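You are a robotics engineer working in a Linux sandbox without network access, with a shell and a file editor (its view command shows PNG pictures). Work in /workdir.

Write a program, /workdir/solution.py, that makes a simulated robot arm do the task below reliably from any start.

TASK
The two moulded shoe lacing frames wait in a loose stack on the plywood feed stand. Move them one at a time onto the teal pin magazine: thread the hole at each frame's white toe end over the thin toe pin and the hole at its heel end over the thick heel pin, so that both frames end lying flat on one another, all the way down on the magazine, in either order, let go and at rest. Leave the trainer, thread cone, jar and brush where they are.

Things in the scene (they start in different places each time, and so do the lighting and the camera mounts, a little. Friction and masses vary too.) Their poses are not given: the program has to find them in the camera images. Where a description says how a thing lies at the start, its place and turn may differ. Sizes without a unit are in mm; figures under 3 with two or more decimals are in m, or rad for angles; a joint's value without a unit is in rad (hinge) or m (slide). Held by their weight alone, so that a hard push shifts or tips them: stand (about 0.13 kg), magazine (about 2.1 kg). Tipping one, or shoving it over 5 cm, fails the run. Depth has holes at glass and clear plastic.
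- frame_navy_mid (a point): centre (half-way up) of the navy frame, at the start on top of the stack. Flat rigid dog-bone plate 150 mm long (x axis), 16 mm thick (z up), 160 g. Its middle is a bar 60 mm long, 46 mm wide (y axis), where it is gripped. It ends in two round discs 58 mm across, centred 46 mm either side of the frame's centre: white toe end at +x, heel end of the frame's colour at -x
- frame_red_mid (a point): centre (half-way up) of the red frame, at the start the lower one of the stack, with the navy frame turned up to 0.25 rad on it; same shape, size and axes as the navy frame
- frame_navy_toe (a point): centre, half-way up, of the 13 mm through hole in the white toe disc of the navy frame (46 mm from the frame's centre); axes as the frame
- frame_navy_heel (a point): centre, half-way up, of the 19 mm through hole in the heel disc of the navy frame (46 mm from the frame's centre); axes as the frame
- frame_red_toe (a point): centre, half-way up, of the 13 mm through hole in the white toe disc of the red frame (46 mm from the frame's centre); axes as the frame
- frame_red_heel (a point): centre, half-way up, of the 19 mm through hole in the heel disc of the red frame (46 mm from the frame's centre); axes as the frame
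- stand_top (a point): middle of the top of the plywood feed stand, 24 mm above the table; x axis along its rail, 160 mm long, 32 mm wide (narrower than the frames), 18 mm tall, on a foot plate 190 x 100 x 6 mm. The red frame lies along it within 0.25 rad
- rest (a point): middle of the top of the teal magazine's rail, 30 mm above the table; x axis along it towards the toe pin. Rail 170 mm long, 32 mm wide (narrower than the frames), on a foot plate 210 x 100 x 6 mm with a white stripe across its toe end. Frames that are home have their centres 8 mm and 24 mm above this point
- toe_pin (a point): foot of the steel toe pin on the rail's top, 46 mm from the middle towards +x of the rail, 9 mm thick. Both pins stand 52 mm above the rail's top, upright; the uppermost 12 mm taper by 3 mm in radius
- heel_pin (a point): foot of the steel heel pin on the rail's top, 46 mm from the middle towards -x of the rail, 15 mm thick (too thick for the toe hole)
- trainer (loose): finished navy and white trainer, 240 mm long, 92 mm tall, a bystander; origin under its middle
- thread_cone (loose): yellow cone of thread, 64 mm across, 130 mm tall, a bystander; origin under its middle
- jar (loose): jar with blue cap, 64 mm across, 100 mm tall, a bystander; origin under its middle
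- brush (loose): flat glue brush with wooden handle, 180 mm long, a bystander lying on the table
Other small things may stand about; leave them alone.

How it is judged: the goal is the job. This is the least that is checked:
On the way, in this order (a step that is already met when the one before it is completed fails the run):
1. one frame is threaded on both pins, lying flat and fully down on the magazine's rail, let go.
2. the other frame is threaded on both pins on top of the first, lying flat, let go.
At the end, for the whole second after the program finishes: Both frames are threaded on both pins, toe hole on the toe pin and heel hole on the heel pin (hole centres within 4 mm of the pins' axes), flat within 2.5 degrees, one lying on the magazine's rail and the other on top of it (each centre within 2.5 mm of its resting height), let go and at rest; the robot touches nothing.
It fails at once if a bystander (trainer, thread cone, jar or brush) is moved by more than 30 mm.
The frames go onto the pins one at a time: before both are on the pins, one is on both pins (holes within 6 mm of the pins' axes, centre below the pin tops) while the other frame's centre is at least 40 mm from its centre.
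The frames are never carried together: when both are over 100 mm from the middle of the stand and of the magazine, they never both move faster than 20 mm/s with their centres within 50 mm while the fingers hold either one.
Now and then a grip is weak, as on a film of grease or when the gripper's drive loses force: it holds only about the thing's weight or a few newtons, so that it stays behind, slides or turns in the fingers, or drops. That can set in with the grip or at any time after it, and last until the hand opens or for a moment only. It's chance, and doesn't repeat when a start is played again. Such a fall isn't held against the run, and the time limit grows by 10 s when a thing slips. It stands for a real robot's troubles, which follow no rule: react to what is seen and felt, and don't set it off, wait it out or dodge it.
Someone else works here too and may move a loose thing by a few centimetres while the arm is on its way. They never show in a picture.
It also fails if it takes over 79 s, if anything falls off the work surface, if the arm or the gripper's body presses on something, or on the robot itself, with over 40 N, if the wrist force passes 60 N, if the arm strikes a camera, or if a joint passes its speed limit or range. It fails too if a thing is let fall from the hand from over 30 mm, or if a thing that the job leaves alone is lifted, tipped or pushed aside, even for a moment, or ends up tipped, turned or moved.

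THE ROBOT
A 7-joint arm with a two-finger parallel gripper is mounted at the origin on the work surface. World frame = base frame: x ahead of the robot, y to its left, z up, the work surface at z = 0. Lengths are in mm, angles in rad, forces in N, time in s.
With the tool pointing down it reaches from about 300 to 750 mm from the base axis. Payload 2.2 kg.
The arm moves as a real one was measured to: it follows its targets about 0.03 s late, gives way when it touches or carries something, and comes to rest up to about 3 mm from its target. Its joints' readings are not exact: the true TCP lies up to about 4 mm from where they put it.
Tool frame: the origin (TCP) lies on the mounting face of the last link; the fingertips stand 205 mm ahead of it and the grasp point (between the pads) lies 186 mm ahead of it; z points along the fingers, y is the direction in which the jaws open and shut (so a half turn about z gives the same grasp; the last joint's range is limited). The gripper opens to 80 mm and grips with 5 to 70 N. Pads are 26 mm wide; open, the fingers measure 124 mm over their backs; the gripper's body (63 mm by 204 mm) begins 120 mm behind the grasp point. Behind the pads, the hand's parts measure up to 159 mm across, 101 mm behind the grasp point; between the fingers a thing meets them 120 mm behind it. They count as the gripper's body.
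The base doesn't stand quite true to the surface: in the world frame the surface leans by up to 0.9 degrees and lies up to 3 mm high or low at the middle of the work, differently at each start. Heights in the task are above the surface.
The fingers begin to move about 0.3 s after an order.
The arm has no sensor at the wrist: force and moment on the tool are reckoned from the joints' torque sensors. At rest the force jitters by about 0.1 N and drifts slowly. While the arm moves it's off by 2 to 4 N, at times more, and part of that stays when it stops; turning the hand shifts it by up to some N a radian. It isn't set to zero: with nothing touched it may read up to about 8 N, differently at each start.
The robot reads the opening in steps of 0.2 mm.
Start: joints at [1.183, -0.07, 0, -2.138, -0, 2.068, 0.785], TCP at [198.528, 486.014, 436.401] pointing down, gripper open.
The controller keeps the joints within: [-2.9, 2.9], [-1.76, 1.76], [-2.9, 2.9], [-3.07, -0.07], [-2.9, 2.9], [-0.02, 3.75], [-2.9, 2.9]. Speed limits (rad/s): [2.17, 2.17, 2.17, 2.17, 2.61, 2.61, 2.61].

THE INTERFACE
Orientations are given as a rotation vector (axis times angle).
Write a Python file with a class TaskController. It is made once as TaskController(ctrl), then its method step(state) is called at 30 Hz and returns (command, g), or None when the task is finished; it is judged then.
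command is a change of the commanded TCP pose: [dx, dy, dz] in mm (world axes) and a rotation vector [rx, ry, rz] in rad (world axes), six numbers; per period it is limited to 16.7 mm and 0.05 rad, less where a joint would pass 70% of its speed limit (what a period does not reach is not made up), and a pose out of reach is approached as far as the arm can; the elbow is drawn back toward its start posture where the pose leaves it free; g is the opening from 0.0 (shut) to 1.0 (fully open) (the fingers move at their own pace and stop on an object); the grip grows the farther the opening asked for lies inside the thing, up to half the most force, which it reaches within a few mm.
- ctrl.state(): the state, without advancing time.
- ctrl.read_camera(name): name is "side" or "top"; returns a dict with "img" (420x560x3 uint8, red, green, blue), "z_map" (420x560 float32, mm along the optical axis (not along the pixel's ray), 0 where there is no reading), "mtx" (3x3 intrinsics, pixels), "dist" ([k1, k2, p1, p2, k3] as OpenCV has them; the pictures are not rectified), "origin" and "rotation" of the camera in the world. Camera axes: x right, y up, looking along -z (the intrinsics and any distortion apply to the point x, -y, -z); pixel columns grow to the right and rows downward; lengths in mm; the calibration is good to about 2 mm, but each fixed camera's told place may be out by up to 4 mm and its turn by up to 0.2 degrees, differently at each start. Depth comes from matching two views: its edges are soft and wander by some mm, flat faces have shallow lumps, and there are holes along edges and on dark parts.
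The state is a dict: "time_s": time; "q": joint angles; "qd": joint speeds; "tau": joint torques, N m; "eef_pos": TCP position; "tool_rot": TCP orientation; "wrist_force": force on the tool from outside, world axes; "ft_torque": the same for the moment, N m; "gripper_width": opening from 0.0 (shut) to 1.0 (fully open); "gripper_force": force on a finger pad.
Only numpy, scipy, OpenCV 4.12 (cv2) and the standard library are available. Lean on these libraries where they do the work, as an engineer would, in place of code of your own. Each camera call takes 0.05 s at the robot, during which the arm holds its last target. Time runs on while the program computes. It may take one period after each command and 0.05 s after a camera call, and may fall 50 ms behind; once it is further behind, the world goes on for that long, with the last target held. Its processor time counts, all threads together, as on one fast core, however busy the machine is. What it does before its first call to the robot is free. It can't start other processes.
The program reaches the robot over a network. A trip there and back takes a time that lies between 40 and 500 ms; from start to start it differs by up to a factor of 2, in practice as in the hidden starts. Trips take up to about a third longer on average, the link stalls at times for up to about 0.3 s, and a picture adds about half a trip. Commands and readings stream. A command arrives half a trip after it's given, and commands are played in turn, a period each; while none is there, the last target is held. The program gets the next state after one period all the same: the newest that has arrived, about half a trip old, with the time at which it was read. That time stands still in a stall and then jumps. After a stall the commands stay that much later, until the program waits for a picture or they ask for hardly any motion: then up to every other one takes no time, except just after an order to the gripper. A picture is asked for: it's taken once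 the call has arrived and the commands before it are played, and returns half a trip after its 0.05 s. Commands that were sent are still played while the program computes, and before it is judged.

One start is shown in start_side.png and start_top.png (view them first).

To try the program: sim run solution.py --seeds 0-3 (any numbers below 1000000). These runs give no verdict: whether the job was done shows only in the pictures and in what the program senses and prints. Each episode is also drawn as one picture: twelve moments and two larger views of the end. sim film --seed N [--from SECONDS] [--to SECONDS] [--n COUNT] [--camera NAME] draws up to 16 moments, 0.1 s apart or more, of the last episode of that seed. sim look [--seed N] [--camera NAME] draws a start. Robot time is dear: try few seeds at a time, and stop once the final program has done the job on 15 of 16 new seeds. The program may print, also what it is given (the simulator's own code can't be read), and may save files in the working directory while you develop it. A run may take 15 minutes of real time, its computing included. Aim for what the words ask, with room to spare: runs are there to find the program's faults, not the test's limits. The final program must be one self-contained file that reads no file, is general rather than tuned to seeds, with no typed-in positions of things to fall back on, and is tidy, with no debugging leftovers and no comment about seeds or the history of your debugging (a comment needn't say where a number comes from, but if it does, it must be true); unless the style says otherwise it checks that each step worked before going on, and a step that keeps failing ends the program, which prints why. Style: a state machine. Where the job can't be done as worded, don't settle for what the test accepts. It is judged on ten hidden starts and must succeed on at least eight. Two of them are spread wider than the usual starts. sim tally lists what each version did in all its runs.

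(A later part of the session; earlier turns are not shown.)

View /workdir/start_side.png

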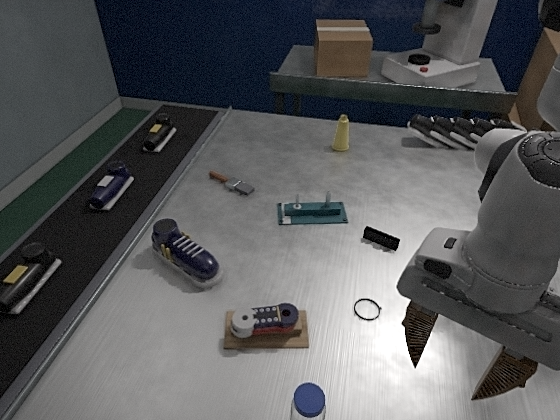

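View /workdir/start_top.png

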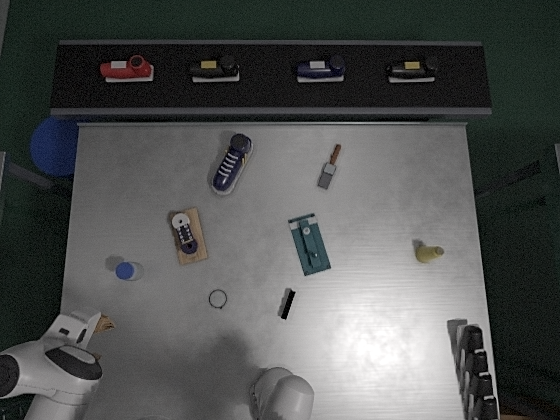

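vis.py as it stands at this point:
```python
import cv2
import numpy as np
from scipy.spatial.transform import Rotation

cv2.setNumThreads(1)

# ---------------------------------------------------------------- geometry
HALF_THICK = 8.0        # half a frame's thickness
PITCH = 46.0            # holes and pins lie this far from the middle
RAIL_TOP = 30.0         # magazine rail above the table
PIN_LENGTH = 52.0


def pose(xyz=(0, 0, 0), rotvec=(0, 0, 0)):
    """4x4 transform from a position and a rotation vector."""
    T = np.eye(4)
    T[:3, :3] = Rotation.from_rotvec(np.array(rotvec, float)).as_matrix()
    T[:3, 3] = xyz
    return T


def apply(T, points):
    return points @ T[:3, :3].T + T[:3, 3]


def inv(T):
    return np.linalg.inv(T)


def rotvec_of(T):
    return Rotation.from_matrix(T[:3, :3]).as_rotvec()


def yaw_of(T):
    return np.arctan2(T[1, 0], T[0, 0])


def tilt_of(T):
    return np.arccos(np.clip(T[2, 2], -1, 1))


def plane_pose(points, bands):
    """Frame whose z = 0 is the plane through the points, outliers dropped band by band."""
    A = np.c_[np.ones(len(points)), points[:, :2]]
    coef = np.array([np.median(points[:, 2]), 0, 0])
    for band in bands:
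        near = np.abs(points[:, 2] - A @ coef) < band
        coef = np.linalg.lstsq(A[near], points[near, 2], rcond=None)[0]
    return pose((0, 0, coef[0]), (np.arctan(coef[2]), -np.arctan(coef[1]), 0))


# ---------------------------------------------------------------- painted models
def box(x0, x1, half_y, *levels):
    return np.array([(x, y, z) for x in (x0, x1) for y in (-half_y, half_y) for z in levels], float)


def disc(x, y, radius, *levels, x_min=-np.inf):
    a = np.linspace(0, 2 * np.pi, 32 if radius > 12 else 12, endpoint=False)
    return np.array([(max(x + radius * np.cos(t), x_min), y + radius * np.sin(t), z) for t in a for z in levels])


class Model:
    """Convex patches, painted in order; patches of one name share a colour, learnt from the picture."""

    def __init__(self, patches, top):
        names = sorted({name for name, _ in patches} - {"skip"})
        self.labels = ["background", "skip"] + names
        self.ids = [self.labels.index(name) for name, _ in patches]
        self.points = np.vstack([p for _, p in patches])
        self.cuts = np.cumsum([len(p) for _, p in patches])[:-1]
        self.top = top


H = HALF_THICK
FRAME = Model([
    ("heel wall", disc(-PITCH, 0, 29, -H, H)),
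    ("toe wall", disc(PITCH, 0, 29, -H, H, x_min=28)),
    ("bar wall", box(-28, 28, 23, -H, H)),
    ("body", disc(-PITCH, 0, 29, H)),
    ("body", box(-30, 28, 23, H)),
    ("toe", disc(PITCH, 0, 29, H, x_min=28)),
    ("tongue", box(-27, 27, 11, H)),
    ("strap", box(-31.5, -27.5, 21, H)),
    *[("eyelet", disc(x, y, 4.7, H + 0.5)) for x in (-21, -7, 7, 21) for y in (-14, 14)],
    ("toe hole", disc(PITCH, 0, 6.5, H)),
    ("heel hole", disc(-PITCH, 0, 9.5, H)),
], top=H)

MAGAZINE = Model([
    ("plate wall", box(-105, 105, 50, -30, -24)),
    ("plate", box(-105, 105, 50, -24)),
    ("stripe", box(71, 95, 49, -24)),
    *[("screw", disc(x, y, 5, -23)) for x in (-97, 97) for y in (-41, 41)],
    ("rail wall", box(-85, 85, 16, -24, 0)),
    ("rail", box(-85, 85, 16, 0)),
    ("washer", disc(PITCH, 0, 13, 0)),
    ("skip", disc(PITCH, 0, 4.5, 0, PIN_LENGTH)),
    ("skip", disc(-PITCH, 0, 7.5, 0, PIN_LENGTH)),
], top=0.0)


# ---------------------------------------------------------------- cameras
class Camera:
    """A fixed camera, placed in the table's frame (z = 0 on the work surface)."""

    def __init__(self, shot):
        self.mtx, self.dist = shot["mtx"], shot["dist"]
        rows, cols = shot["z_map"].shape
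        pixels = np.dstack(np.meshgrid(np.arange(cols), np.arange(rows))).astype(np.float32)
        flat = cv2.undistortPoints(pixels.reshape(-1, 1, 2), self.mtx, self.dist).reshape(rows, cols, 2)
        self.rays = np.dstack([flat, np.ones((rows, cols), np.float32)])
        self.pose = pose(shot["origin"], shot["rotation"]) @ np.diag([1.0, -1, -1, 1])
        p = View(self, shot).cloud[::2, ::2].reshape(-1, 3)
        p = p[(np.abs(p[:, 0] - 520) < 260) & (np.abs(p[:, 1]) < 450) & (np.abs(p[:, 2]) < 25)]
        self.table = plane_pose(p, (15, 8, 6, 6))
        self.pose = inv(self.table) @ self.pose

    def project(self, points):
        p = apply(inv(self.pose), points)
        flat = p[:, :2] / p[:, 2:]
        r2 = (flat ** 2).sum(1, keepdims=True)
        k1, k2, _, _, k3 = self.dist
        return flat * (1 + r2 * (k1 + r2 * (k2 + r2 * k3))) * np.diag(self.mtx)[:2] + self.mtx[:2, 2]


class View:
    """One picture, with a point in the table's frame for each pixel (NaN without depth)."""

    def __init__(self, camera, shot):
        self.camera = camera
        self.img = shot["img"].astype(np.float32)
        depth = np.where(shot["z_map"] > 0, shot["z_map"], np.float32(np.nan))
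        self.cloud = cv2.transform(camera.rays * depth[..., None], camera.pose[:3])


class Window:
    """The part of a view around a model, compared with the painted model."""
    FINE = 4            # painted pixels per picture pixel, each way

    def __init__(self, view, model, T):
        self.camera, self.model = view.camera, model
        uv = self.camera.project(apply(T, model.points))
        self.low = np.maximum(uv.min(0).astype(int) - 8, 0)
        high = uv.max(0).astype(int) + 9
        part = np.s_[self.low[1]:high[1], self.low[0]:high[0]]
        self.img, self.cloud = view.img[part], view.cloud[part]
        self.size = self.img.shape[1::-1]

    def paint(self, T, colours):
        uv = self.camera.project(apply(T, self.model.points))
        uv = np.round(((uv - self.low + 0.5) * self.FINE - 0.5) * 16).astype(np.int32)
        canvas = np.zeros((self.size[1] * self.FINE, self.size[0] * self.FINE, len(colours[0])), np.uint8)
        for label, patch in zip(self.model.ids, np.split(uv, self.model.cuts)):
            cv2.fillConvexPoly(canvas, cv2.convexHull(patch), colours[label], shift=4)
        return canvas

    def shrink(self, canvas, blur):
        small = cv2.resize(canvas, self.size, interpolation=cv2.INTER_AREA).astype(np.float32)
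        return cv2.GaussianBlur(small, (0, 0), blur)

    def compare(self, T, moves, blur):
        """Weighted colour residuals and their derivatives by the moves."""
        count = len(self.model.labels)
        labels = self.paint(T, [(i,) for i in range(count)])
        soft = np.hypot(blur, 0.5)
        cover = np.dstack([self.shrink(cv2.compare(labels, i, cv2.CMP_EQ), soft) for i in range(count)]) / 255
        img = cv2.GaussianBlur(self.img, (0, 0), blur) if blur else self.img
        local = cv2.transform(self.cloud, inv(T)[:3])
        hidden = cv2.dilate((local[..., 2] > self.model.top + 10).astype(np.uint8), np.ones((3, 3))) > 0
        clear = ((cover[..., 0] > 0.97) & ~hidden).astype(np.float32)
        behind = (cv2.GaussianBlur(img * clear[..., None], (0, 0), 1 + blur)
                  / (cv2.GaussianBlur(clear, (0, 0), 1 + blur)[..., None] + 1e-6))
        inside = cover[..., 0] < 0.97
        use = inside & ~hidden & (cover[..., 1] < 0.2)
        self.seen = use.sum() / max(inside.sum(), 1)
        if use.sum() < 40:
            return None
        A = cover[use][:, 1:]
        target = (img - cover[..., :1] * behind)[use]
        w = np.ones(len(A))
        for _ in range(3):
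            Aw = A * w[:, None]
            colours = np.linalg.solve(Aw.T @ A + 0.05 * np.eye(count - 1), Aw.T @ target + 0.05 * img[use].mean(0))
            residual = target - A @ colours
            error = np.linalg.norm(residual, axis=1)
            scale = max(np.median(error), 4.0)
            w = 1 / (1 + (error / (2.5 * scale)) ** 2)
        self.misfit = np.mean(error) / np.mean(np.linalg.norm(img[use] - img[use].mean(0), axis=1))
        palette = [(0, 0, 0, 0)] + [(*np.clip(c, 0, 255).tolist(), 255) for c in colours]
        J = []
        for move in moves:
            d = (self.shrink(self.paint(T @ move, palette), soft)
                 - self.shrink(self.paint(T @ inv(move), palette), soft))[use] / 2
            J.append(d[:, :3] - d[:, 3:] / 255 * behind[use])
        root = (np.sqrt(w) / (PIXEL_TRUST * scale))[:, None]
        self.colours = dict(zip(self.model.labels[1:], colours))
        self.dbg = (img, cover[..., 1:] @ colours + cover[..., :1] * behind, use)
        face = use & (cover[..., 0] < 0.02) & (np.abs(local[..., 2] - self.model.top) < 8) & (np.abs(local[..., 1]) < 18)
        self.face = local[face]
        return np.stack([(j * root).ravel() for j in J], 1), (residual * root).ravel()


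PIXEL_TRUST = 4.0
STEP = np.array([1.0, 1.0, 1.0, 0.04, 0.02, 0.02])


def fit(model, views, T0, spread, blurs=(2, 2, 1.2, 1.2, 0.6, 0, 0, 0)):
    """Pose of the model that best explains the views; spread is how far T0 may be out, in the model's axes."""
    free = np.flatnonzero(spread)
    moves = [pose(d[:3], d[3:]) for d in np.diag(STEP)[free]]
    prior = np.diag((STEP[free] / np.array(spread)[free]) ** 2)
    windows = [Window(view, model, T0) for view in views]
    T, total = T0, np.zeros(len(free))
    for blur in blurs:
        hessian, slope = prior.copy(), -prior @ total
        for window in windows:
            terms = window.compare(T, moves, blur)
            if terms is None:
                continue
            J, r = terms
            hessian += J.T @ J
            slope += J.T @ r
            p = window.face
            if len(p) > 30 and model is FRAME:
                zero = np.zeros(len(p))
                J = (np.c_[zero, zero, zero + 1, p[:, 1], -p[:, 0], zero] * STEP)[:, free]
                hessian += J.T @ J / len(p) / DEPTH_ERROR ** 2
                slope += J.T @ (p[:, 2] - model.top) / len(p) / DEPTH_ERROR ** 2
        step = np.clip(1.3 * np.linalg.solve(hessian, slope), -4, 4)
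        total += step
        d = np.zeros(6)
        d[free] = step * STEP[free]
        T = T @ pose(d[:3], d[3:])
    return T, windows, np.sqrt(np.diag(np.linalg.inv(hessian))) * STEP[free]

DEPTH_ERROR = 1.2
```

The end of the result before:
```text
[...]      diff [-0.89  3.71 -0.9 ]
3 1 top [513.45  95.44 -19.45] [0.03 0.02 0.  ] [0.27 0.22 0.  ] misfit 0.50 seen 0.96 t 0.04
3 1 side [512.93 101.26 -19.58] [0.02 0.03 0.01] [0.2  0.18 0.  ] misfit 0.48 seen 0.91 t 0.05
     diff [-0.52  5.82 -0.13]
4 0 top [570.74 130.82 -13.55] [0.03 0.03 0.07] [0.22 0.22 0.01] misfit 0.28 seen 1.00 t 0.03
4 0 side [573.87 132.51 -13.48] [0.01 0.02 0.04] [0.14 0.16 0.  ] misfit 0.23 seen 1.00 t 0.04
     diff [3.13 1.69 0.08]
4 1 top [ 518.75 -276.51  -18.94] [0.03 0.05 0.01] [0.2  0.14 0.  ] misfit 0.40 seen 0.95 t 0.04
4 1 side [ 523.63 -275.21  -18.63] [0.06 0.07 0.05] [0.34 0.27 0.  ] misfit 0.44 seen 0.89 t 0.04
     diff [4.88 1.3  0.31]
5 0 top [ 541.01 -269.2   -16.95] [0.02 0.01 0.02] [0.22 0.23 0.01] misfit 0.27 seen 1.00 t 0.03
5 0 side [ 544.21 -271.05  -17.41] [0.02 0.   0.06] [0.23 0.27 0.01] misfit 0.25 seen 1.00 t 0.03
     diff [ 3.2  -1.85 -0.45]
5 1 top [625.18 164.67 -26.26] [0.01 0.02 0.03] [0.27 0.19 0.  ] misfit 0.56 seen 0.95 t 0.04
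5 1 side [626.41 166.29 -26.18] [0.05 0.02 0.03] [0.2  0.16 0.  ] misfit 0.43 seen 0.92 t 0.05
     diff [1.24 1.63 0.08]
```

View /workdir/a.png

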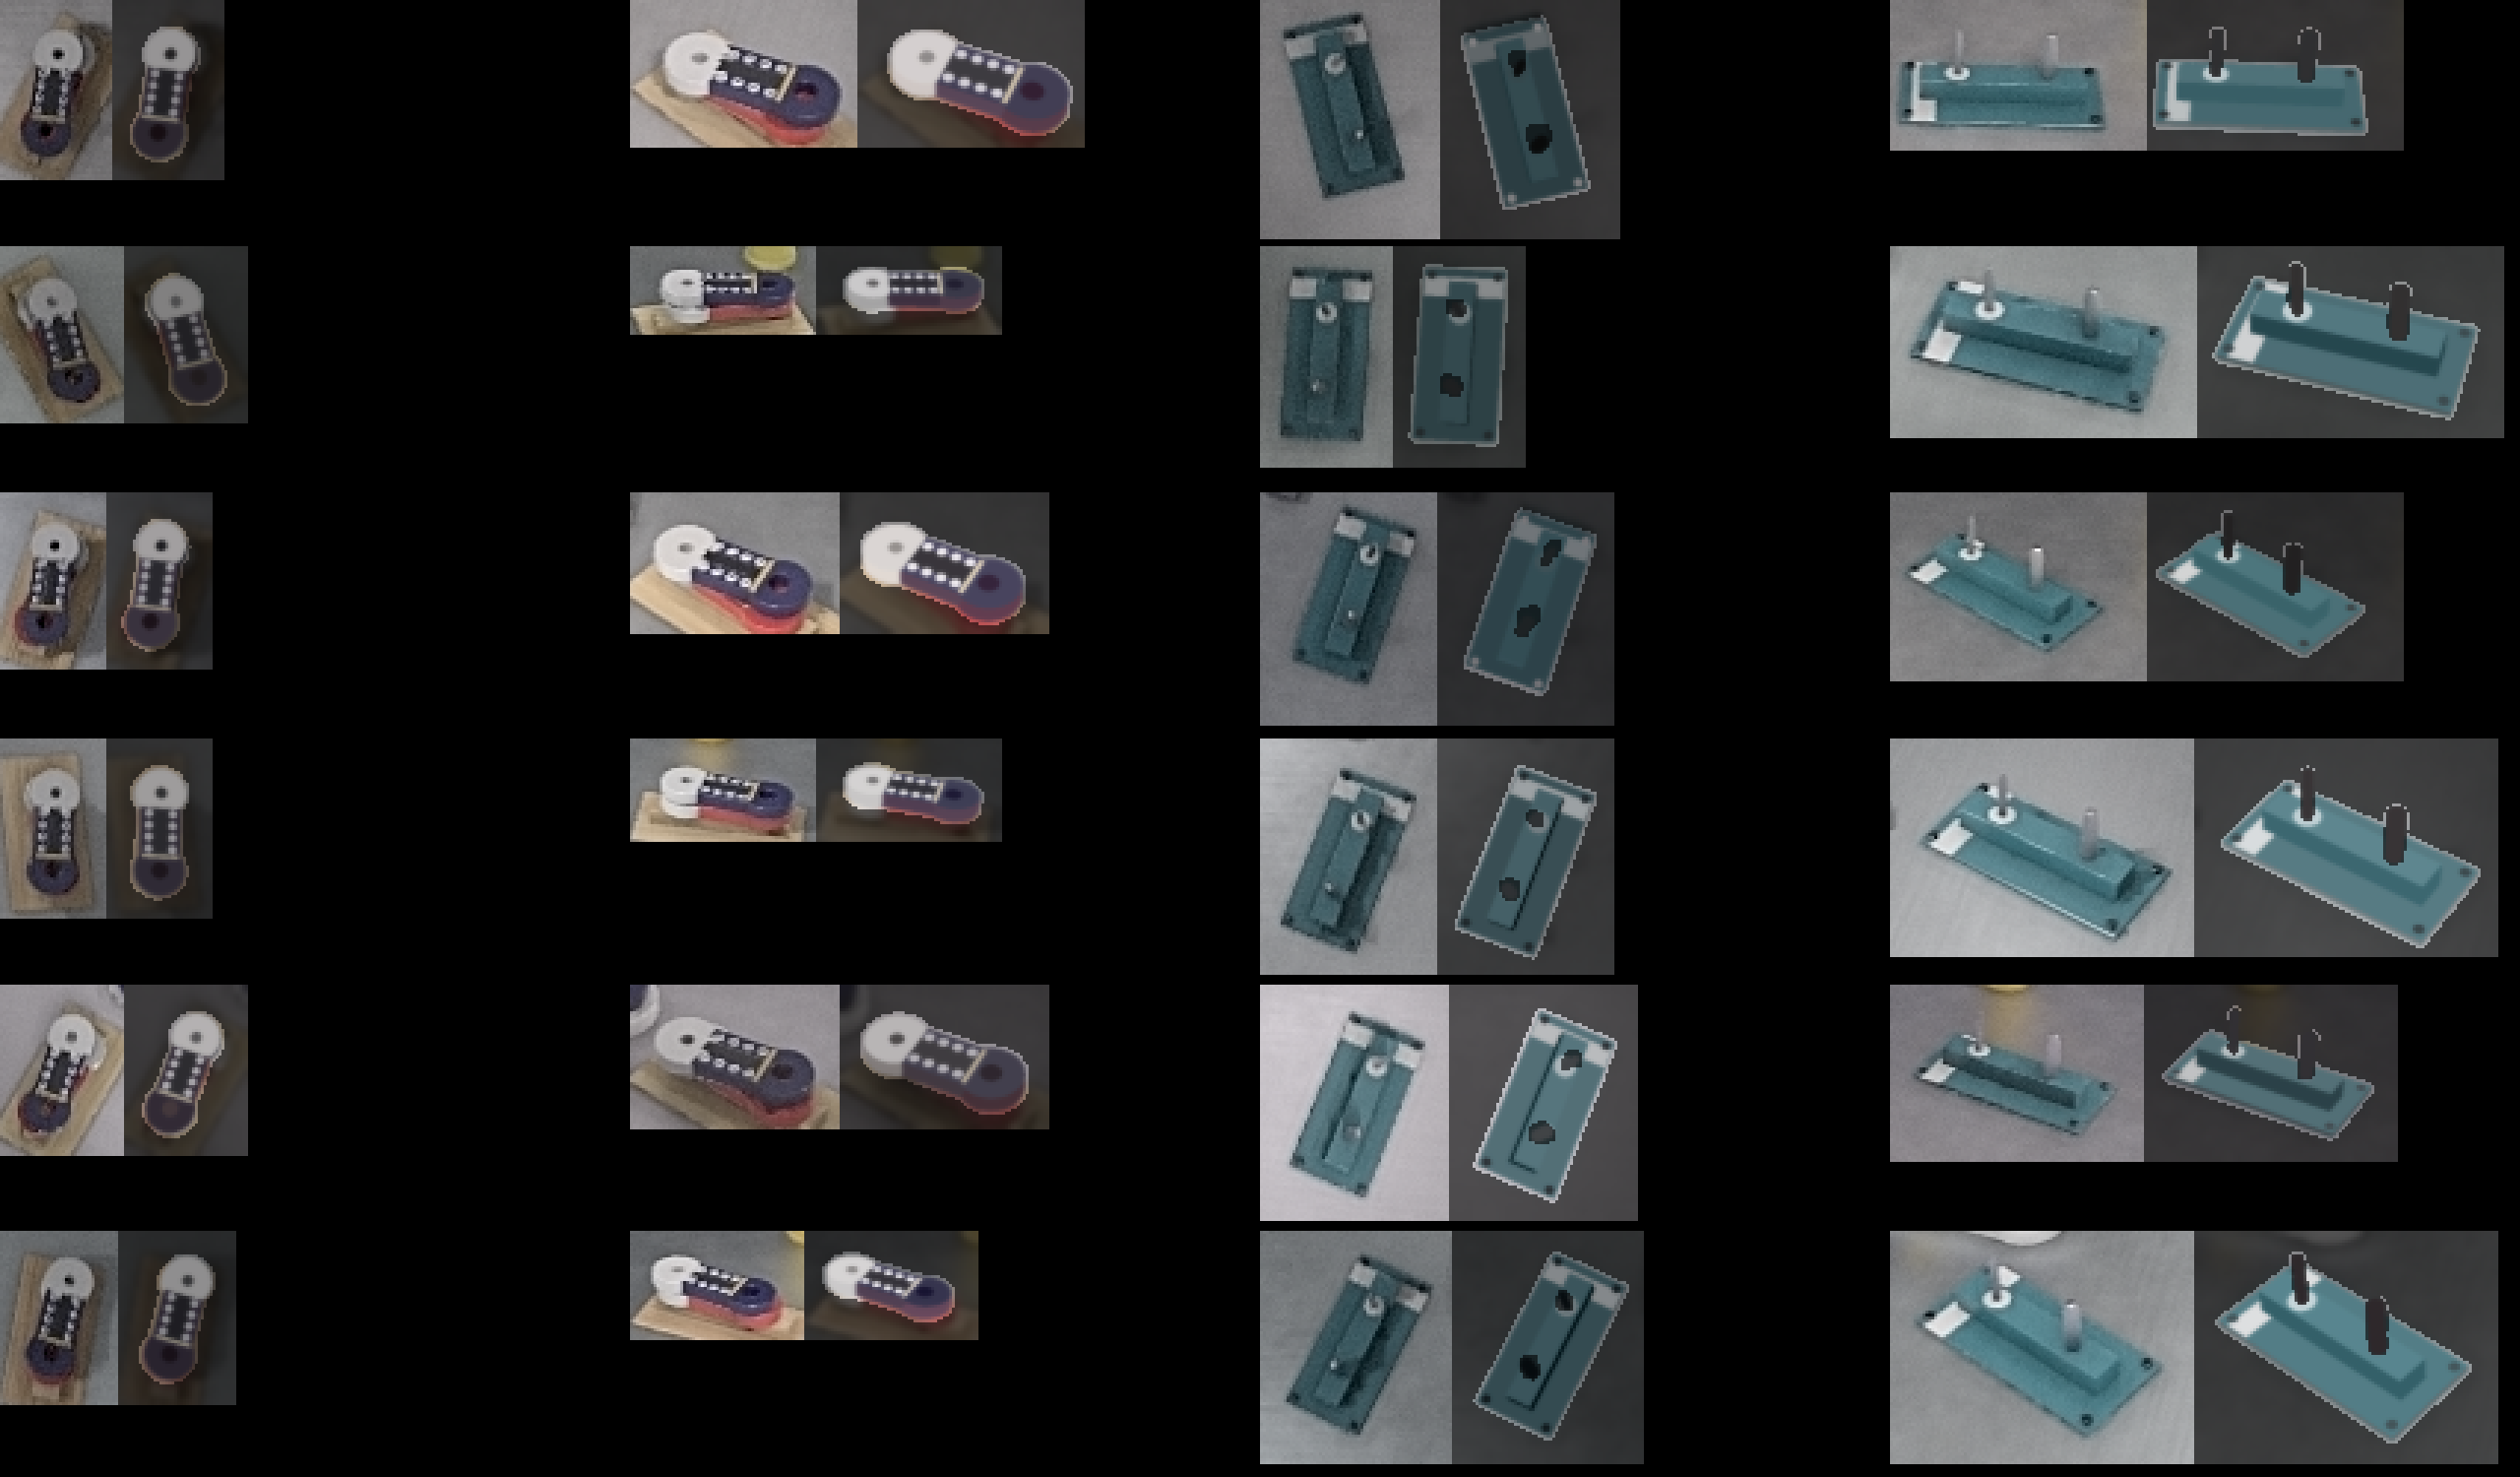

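```bash
cd /workdir; cat > t2.py <<'E'
from vis import *
import vis,pickle,time
from scipy.optimize import minimize
np.set_printoptions(precision=2,suppress=True,linewidth=200)
init={0:[(504,190,-.129),(522,-132,.226)],1:[(476,-305,.19),(503,143,-.09)],2:[(580,158,-.21),(622,-183,-.45)],3:[(511,-269,-.04),(514,97,-.34)],4:[(571,130,-.24),(520,-275,-.33)],5:[(542,-269,-.3),(625,165,-.46)]}
D=[]
for s in range(6):
    d=pickle.load(open(f'data/s{s}.pkl','rb'))
    for n in ('top','side'):
        v=View(Camera(d[n][0]),d[n][0]); v.img=np.mean([x['img'] for x in d[n]],0).astype(np.float32)
        c=v.cloud; tb=np.median(v.img[(abs(c[...,2])<5)&(abs(c[...,0]-520)<200)&(abs(c[...,1])<400)],0)
        Ts=[]
        for k,(model,z) in enumerate(((FRAME,48),(MAGAZINE,30))):
            x,y,a=init[s][k]; T=pose((x,y,z),(0,0,a))
            for _ in range(2): T,w,sd=fit(model,[v],T,(20,20,0,0,0,.3))
            Ts.append(T)
            print(s,n,tb,{k:tuple(np.round(c).astype(int).tolist()) for k,c in w[0].colours.items() if k in('body','toe','tongue','plate','rail','stripe')})
        D.append((v,Ts))
def fr(p):
    return Model([
    ("heel wall", disc(-PITCH, 0, 29, -H, H)),
    ("toe wall", disc(PITCH, 0, 29, -H, H, x_min=p[0])),
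    ("bar wall", box(-28, p[0], 23, -H, H)),
    ("body", disc(-PITCH, 0, 29, H)),
    ("body", box(-30, p[0], 23, H)),
    ("toe", disc(PITCH, 0, 29, H, x_min=p[0])),
    ("tongue", box(-27, p[1], p[2], H)),
    ("strap", box(p[3]-2, p[3]+2, p[4], H+p[9])),
    *[("eyelet", disc(x+p[10], y, p[5], H + p[6])) for x in np.array((-3,-1,1,3))*p[7]/3 for y in (-p[8], p[8])],
    ("toe hole", disc(PITCH, 0, 6.5, H)),
    ("heel hole", disc(-PITCH, 0, 9.5, H)),
], top=H)
def mg(p):
    return Model([
    ("plate wall", box(-105, 105, 50, -30, -24)),
    ("plate", box(-105, 105, 50, -24)),
    ("stripe", box(p[0], p[1], p[2], -24)),
    *[("screw", disc(x, y, p[3], -24+p[4])) for x in (-p[5], p[5]) for y in (-p[6], p[6])],
    ("rail wall", box(-85, 85, 16, -24, 0)),
    ("rail", box(-85, 85, 16, 0)),
    ("washer", disc(PITCH, 0, p[7], 0)),
    ("skip", disc(PITCH, 0, 4.5, 0, PIN_LENGTH)),
    ("skip", disc(-PITCH, 0, 7.5, 0, PIN_LENGTH)),
], top=0.0)
for k,f,p in ((0,fr,[28,27,11,-29.5,21,4.7,.5,21,14,0,0]),(1,mg,[71,95,49,5,1,97,41,13])):
    p=np.array(p,float)
    def cost(p,refit=False):
        m=f(p); e=[]
        for v,Ts in D:
            T,w,_=fit(m,[v],Ts[k],(20,20,0,0,0,.3),(0,0,0))
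            if refit: Ts[k]=T
            e.append(w[0].misfit)
        return np.mean(e)
    for st in (1,1,.5,.5):
        b=cost(p,True)
        for i in range(len(p)):
            for sg in (1,-1):
                q=p.copy(); q[i]+=sg*st; c=cost(q)
                if c<b: b=c;p=q;break
        print(p,b)
    for i in range(0,12,2):
        a,b=D[i][1][k],D[i+1][1][k]; print(b[:2,3]-a[:2,3],np.degrees(yaw_of(b)-yaw_of(a)).round(2))
E
OMP_NUM_THREADS=1 python3 t2.py
```

```text
0 top [122.   120.33 121.67] {'body': (44, 39, 47), 'toe': (150, 148, 149), 'tongue': (34, 33, 38)}
0 top [122.   120.33 121.67] {'plate': (42, 60, 65), 'rail': (52, 74, 80), 'stripe': (121, 124, 126)}
0 side [155.67 151.33 151.  ] {'body': (66, 62, 84), 'toe': (213, 208, 207), 'tongue': (62, 59, 65)}
0 side [155.67 151.33 151.  ] {'plate': (70, 105, 112), 'rail': (80, 114, 121), 'stripe': (187, 192, 193)}
1 top [119.33 122.67 121.67] {'body': (41, 36, 43), 'toe': (130, 129, 129), 'tongue': (33, 33, 36)}
1 top [119.33 122.67 121.67] {'plate': (46, 66, 70), 'rail': (51, 73, 78), 'stripe': (136, 139, 140)}
1 side [152.   154.33 154.  ] {'body': (58, 57, 73), 'toe': (203, 201, 203), 'tongue': (45, 43, 51)}
1 side [152.   154.33 154.  ] {'plate': (77, 111, 118), 'rail': (83, 120, 129), 'stripe': (207, 210, 211)}
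2 top [118.33 119.33 123.33] {'body': (58, 50, 62), 'toe': (162, 160, 160), 'tongue': (41, 40, 46)}
2 top [118.33 119.33 123.33] {'plate': (45, 66, 72), 'rail': (53, 78, 86), 'stripe': (133, 136, 139)}
2 side [152.   149.33 149.67] {'body': (73, 69, 95), 'toe': (219, 214, 212), 'tongue': (57, 54, 60)}
2 side [152.   149.33 149.67] {'plate': (75, 113, 120), 'rail': (78, 119, 126), 'stripe': (211, 213, 212)}
3 top [136.33 137.33 140.  ] {'body': (48, 43, 54), 'toe': (159, 157, 156), 'tongue': (41, 41, 46)}
3 top [136.33 137.33 140.  ] {'plate': (57, 78, 84), 'rail': (70, 97, 103), 'stripe': (157, 162, 164)}
3 side [162.   163.   164.67] {'body': (63, 63, 86), 'toe': (212, 211, 210), 'tongue': (48, 47, 55)}
3 side [162.   163.   164.67] {'plate': (87, 123, 131), 'rail': (94, 135, 144), 'stripe': (216, 221, 222)}
4 top [169.33 165.33 170.  ] {'body': (51, 43, 54), 'toe': (180, 178, 178), 'tongue': (44, 43, 48)}
4 top [169.33 165.33 170.  ] {'plate': (83, 111, 119), 'rail': (87, 117, 125), 'stripe': (185, 188, 190)}
4 side [149.33 144.   147.67] {'body': (67, 64, 78), 'toe': (185, 182, 182), 'tongue': (64, 61, 65)}
4 side [149.33 144.   147.67] {'plate': (83, 112, 119), 'rail': (85, 113, 119), 'stripe': (194, 195, 196)}
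5 top [118.33 122.   124.33] {'body': (41, 36, 47), 'toe': (143, 143, 143), 'tongue': (30, 30, 34)}
5 top [118.33 122.   124.33] {'plate': (52, 76, 82), 'rail': (59, 86, 93), 'stripe': (132, 136, 139)}
5 side [154.   155.67 156.67] {'body': (55, 53, 79), 'toe': (215, 212, 213), 'tongue': (53, 51, 58)}
5 side [154.   155.67 156.67] {'plate': (84, 126, 134), 'rail': (89, 134, 143), 'stripe': (222, 224, 225)}
[ 28.   26.   12.  -29.5  20.    4.7   0.5  21.   14.    1.    0. ] 0.25200135997849293
[ 28.   25.   13.  -29.5  19.    4.7   0.5  21.   14.    0.    0. ] 0.25141731180517796
[ 28.   25.5  12.5 -29.5  19.    4.7   0.5  21.   13.5   0.5   0. ] 0.24932952125155652
[ 27.5  25.5  12.5 -29.5  19.5   4.7   0.5  21.   13.5   1.    0. ] 0.24891427973532762
[-5.58  0.21] -0.38
[ 2.02 -7.4 ] -0.76
[1.16 4.19] 0.91
[-0.93  3.83] -0.74
[3.2  1.86] -0.15
[ 3.08 -1.82] -0.41
[70. 94. 50.  5.  2. 96. 40. 12.] 0.4461407025645943
[69. 93. 49.  5.  3. 96. 40. 11.] 0.43121613883282867
[69.  92.5 49.5  5.5  3.5 96.  40.  11.5] 0.4291447416750494
[68.5 92.  50.   5.   3.5 95.5 40.  11. ] 0.42686866023001585
[-5.91  1.39] -0.28
[ 3.13 -6.11] -0.28
[2.   7.07] -0.51
[-0.41  5.56] -0.3
[5.09 1.36] 0.05
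[2.1  0.72] -0.09
```

```bash
cd /workdir; python3 - <<'E'
s=open('vis.py').read()
s=s.replace('box(-27, 27, 11, H)','box(-27, 25.5, 12.5, H)').replace('box(-31.5, -27.5, 21, H)','box(-31.5, -27.5, 19.5, H + 0.5)').replace('for y in (-14, 14)','for y in (-13.7, 13.7)')
s=s.replace('box(71, 95, 49, -24)','box(68.5, 92, 50, -24)').replace('disc(x, y, 5, -23)) for x in (-97, 97) for y in (-41, 41)','disc(x, y, 5, -24, -20.5)) for x in (-95.5, 95.5) for y in (-40, 40)').replace('disc(PITCH, 0, 13, 0)','disc(PITCH, 0, 11.5, 0)')
s+='''

# ---------------------------------------------------------------- searching the table
def ring(x, radius, count):
    a = np.linspace(0, 2 * np.pi, count, endpoint=False)
    return np.c_[x + radius * np.cos(a), radius * np.sin(a)]


def grid(xs, ys):
    return np.array([(x, y) for x in xs for y in ys], float)


class Plan:
    """The table seen from straight above: height and colour of the highest point in each cell."""
    CELL = 4.0
    LOW, HIGH = np.array([160.0, -600]), np.array([880.0, 600])

    def __init__(self, views):
        shape = ((self.HIGH - self.LOW) / self.CELL).astype(int)
        self.height = np.full(shape, np.nan, np.float32)
        colour = np.full((*shape, 3), np.nan, np.float32)
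        for view in views:      # later views overrule earlier ones
            p, c = view.cloud.reshape(-1, 3), view.img.reshape(-1, 3)
            keep = (p[:, :2] > self.LOW).all(1) & (p[:, :2] < self.HIGH - self.CELL).all(1) & (np.abs(p[:, 2] - 60) < 80)
            p, c = p[keep], c[keep]
            c = c / np.median(c[p[:, 2] < 5][::10], axis=0)
            order = np.argsort(p[:, 2])
            cells = self.cells(p[order, :2])
            self.height[cells], colour[cells] = p[order, 2], c[order]
        r, g, b = np.moveaxis(colour, 2, 0)
        self.teal = (g > 1.2 * r) & (b > 1.25 * r) & (b < 1.25 * g) & (self.height < RAIL_TOP + 10)
        red = (r > 1.5 * g) & (r > 1.5 * b)
        navy = (g < 0.6) & (b > g) & (r > 0.85 * g)
        self.heel = (red | navy) & (self.height > 9)
        self.white = (g > 0.7) & (np.abs(r - b) < 0.15 * g)

    def cells(self, xy):
        ij = ((xy - self.LOW) / self.CELL).astype(np.int32)
        return tuple(np.clip(ij[..., k], 0, self.height.shape[k] - 1) for k in (0, 1))

    def places(self, mask):
        return (np.argwhere(mask) + 0.5) * self.CELL + self.LOW

    def under(self, placings, points):
        """Cells under a template's points, for each placing (x, y, yaw)."""
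        z = placings[:, :1] + 1j * placings[:, 1:2] + np.exp(1j * placings[:, 2:]) * (points[:, 0] + 1j * points[:, 1])
        return self.cells(np.dstack([z.real, z.imag]))

    def polish(self, score, placing, reach, turn):
        """The best placing near the given one, and its score."""
        shifts, turns = np.linspace(-reach, reach, 7), np.linspace(-turn, turn, 7)
        near = placing + np.stack(np.meshgrid(shifts, shifts, turns), -1).reshape(-1, 3)
        scores = score(near)
        return near[scores >= scores.max() - 0.01].mean(0), scores.max()

    def magazine_score(self, placings):
        plate = self.under(placings, grid((-101, -90, -60, -30, 0, 30, 60, 101), (-45, -30, 30, 45)))
        around = self.under(placings, np.r_[grid(np.linspace(-100, 100, 7), (-56, 56)), grid((-111, 111), (-40, -15, 15, 40))])
        stripe = self.under(placings, grid((75, 85), (-42, -28, 28, 42)))
        rail = self.under(placings, grid((-80, -65, 0, 65, 80), (-9, 9)))
        return (self.teal[plate].mean(1) - self.teal[around].mean(1)
                + 0.4 * (self.white[stripe].mean(1) - self.teal[stripe].mean(1)) + 0.4 * (self.height[rail] > 20).mean(1))

    def magazine(self):
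        """Rough pose of the magazine, or None."""
        density = cv2.blur(self.teal.astype(np.float32), (31, 31))
        if density.max() < 0.1:
            return None
        centre = self.places(density > 0.85 * density.max()).mean(0)
        shifts = np.arange(-40, 41, 10)
        placings = np.array([(*(centre + d), a) for d in grid(shifts, shifts) for a in np.arange(0, 2 * np.pi, 0.13)])
        best = placings[np.argmax(self.magazine_score(placings))]
        for reach, turn in ((12, 0.12), (4, 0.04)):
            best, score = self.polish(self.magazine_score, best, reach, turn)
        self.dbg = score
        return pose((*best[:2], RAIL_TOP), (0, 0, best[2]))

    FACE = np.r_[ring(-PITCH, 20, 8), ring(PITCH + 3, 17, 8), grid((-16, 0, 16), (-14, 14))]
    RIM = np.r_[ring(-PITCH, 37, 10)[2:9], -ring(-PITCH, 37, 10)[2:9], grid((-12, 12), (-32, 32))]

    def frame_score(self, placings):
        face = self.under(placings, self.FACE)
        height, rim = self.height[face], self.height[self.under(placings, self.RIM)]
        filled = np.where(np.isnan(height), np.median(np.nan_to_num(height), axis=1, keepdims=True), height)
        A = np.c_[np.ones(len(self.FACE)), self.FACE]
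        plane = filled @ np.linalg.pinv(A).T
        flat = (np.abs(height - plane @ A.T) < 6) & (height > 8)
        drop = ~(rim > plane @ np.c_[np.ones(len(self.RIM)), self.RIM].T - 8)
        return (self.heel[face][:, :8].mean(1) + (self.white[face] & flat)[:, 8:16].mean(1) + flat.mean(1) + drop.mean(1)) / 4

    def frames(self):
        """Rough poses of the few best things that look like a frame."""
        heels = cv2.blur(self.heel.astype(np.float32), (11, 11)) > 0.45
        heels[::2] = heels[:, ::2] = False
        yaws = np.arange(0, 2 * np.pi, 0.17)
        xy = self.places(heels)[:, None] + PITCH * np.c_[np.cos(yaws), np.sin(yaws)]
        placings = np.c_[xy.reshape(-1, 2), np.tile(yaws, len(xy))]
        toe = self.under(placings, self.FACE[8:16])
        placings = placings[(self.white[toe] & (self.height[toe] > 8)).mean(1) > 0.3]
        found = []
        while len(placings) and len(found) < 3:
            best = placings[np.argmax(self.frame_score(placings))]
            placings = placings[np.linalg.norm(placings[:, :2] - best[:2], axis=1) > 40]
            best, score = self.polish(self.frame_score, best, 6, 0.12)
            if score < 0.6:
                break
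            points = grid(np.r_[-68:-58:4, -30:34:4, 58:70:4], np.r_[-16:17:4])
            height = self.height[self.under(best[None], points)][0]
            top = plane_pose(np.c_[points, height][~np.isnan(height)], (40, 12, 6))
            found.append((score, pose((*best[:2], 0), (0, 0, best[2])) @ top @ pose((0, 0, -HALF_THICK))))
        return found
'''
open('vis.py','w').write(s)
E
cat > t3.py <<'E'
from vis import *
import pickle,time
np.set_printoptions(precision=2,suppress=True,linewidth=200)
def sh(T): return np.r_[T[:3,3],np.degrees(Rotation.from_matrix(T[:3,:3]).as_euler('xyz'))]
ims=[]
for s in range(6):
    d=pickle.load(open(f'data/s{s}.pkl','rb'))
    cams={n:Camera(d[n][0]) for n in ('side','top')}
    V=[View(cams[n],d[n][0]) for n in cams]
    t0=time.process_time(); p=Plan(V); t1=time.process_time(); M=p.magazine(); t2=time.process_time(); Fs=p.frames(); t3=time.process_time()
    print(s,'t',np.diff([t0,t1,t2,t3]),'mag',sh(M),p.dbg)
    Ms=[fit(MAGAZINE,[v],M,(20,20,0,0,0,.3))[0] for v in V]
    print('    ',sh(Ms[0]),sh(Ms[1]))
    cams['side'].pose=pose(Ms[1][:3,3]-Ms[0][:3,3])@cams['side'].pose
    V=[View(cams[n],d[n][0]) for n in cams]
    for sc,F in Fs:
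        T,w,sd=fit(FRAME,V,F,(20,20,10,.3,.3,.3))
        print('   fr %.2f'%sc,sh(F),sh(T),[round(x.misfit,2) for x in w],sd)
    im=np.dstack([p.teal,p.white&(p.height>8),p.heel]).astype(np.uint8)*200; im[np.isnan(p.height)]=60
    ims.append(cv2.resize(im[::-1,::-1],None,fx=2,fy=2,interpolation=0))
cv2.imwrite('a.png',np.vstack([np.hstack(ims[:3]),np.hstack(ims[3:])]))
E
OMP_NUM_THREADS=1 python3 t3.py
```

View /workdir/a.png

```text
0 t [0.03 0.01 0.01] mag [ 525.11 -131.1    30.      0.      0.     14.13] 1.7062499999999998
     [ 519.37 -129.93   30.      0.      0.     12.61] [ 525.06 -130.9    30.      0.      0.     12.91]
   fr 0.97 [498.5  188.99  48.95   3.41  -0.1  -11.64] [504.88 189.97  48.58   0.73   0.32  -7.84] [np.float64(0.22), np.float64(0.26)] [0.13 0.18 0.21 0.01 0.01 0.  ]
   fr 0.83 [744.21 136.55  64.22  -7.73   0.77 -38.62] [747.67 133.2   61.67   1.61  -3.34 -35.09] [np.float64(0.78), np.float64(0.76)] [0.76 0.46 0.66 0.04 0.02 0.01]
   fr 0.74 [803.81  98.35  66.94  35.56   9.96 143.  ] [804.78  94.08  66.94  37.36  10.54 132.36] [np.float64(0.76), np.float64(0.72)] [0.9  0.61 0.67 0.04 0.01 0.01]
1 t [0.03 0.01 0.01] mag [504.55 147.73  30.     0.     0.    -4.77] 1.7374999999999998
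     [506.2  139.73  30.     0.     0.    -5.44] [503.1  145.94  30.     0.     0.    -5.1 ]
   fr 0.95 [ 469.33 -300.23   48.4    -0.09    0.07   12.03] [ 473.51 -302.22   48.69    0.64   -0.67   11.63] [np.float64(0.29), np.float64(0.27)] [0.18 0.28 0.28 0.01 0.01 0.01]
   fr 0.82 [746.42  73.05  63.57   0.58  -3.    -4.6 ] [747.71  75.7   61.68   7.57  -4.02  -0.81] [np.float64(0.77), np.float64(0.81)] [0.71 0.72 0.72 0.04 0.02 0.02]
   fr 0.81 [803.39  69.84  67.87  -1.37   8.82 175.22] [808.01  74.51  72.92   2.67  12.42 174.7 ] [np.float64(0.74), np.float64(0.86)] [0.49 0.55 0.6  0.02 0.01 0.01]
2 t [0.03 0.01 0.01] mag [ 620.12 -183.67   30.      0.      0.    -24.44] 1.6749999999999998
     [ 622.1  -177.46   30.      0.      0.    -26.07] [ 620.06 -184.13   30.      0.      0.    -25.31]
   fr 0.97 [577.41 158.82  48.06   2.1    0.08  -7.06] [579.19 156.36  49.77   0.66   0.79 -12.39] [np.float64(0.23), np.float64(0.28)] [0.16 0.19 0.24 0.01 0.01 0.  ]
   fr 0.85 [785.73  68.39  62.75 -10.85  -2.24 -33.2 ] [783.36  67.18  61.58  -8.77  -1.75 -33.13] [np.float64(0.8), np.float64(0.76)] [0.89 0.55 0.7  0.05 0.02 0.02]
   fr 0.73 [816.7   26.72  61.75 -31.39   4.92 144.72] [809.86  25.84  57.06 -29.81   6.15 159.6 ] [np.float64(0.75), np.float64(0.82)] [1.18 1.23 0.67 0.03 0.02 0.03]
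3 t [0.03 0.01 0.01] mag [513.96  92.94  30.     0.     0.   -20.24] 1.7062499999999998
     [514.27 100.41  30.     0.     0.   -19.78] [514.48  94.99  30.     0.     0.   -19.44]
   fr 0.97 [ 508.21 -267.57   47.49    3.03   -1.63    2.25] [ 510.49 -270.34   48.78    1.59   -0.3    -2.41] [np.float64(0.26), np.float64(0.25)] [0.17 0.28 0.28 0.01 0.01 0.01]
   fr 0.82 [755.91 108.76  63.95  -0.16  -3.47 -21.38] [757.47 111.41  61.55 -11.55  -0.55 -15.7 ] [np.float64(0.84), np.float64(0.62)] [0.64 0.46 0.66 0.04 0.01 0.01]
   fr 0.81 [805.71  84.29  68.33  -9.53   8.92 160.26] [818.08  88.08  71.35   0.57  11.81 156.28] [np.float64(0.75), np.float64(0.62)] [0.53 0.36 0.6  0.04 0.01 0.01]
4 t [0.03 0.01 0.01] mag [ 518.21 -274.22   30.      0.      0.    -17.37] 1.6437499999999998
     [ 524.41 -275.73   30.      0.      0.    -18.73] [ 519.24 -276.79   30.      0.      0.    -18.95]
   fr 0.97 [567.69 134.03  46.78  -2.6   -0.23 -15.48] [569.13 130.98  47.18   1.18   0.13 -13.33] [np.float64(0.23), np.float64(0.31)] [0.17 0.21 0.25 0.01 0.01 0.01]
   fr 0.81 [750.98  55.24  63.82   0.5   -2.32  10.49] [747.2   56.73  60.91  12.14  -5.23  13.87] [np.float64(0.71), np.float64(0.8)] [0.67 0.76 0.59 0.03 0.01 0.02]
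   fr 0.78 [ 801.34   64.98   67.14    7.97    7.39 -172.13] [ 806.73   66.56   63.82   -6.36    1.   -178.63] [np.float64(0.7), np.float64(0.85)] [0.86 1.08 0.83 0.03 0.02 0.03]
5 t [0.03 0.01 0.01] mag [623.71 164.23  30.     0.     0.   -27.37] 1.7062499999999998
     [627.65 165.21  30.     0.     0.   -26.37] [625.48 164.71  30.     0.     0.   -26.17]
   fr 0.97 [ 538.92 -270.05   48.37   -0.65   -0.17  -17.84] [ 541.18 -268.73   49.62    0.97    0.13  -17.17] [np.float64(0.24), np.float64(0.27)] [0.19 0.26 0.26 0.01 0.01 0.01]
   fr 0.84 [726.45  -0.25  63.26 -15.87  -5.15  -6.16] [725.3    3.14  61.82 -12.35  -4.56  -7.03] [np.float64(0.84), np.float64(0.8)] [0.68 0.64 0.72 0.05 0.02 0.02]
   fr 0.81 [791.35 -12.6   70.71   1.13   8.92 170.83] [789.65  -6.51  72.53  11.87   8.98 171.36] [np.float64(0.79), np.float64(0.77)] [0.5  0.48 0.63 0.04 0.01 0.01]
```

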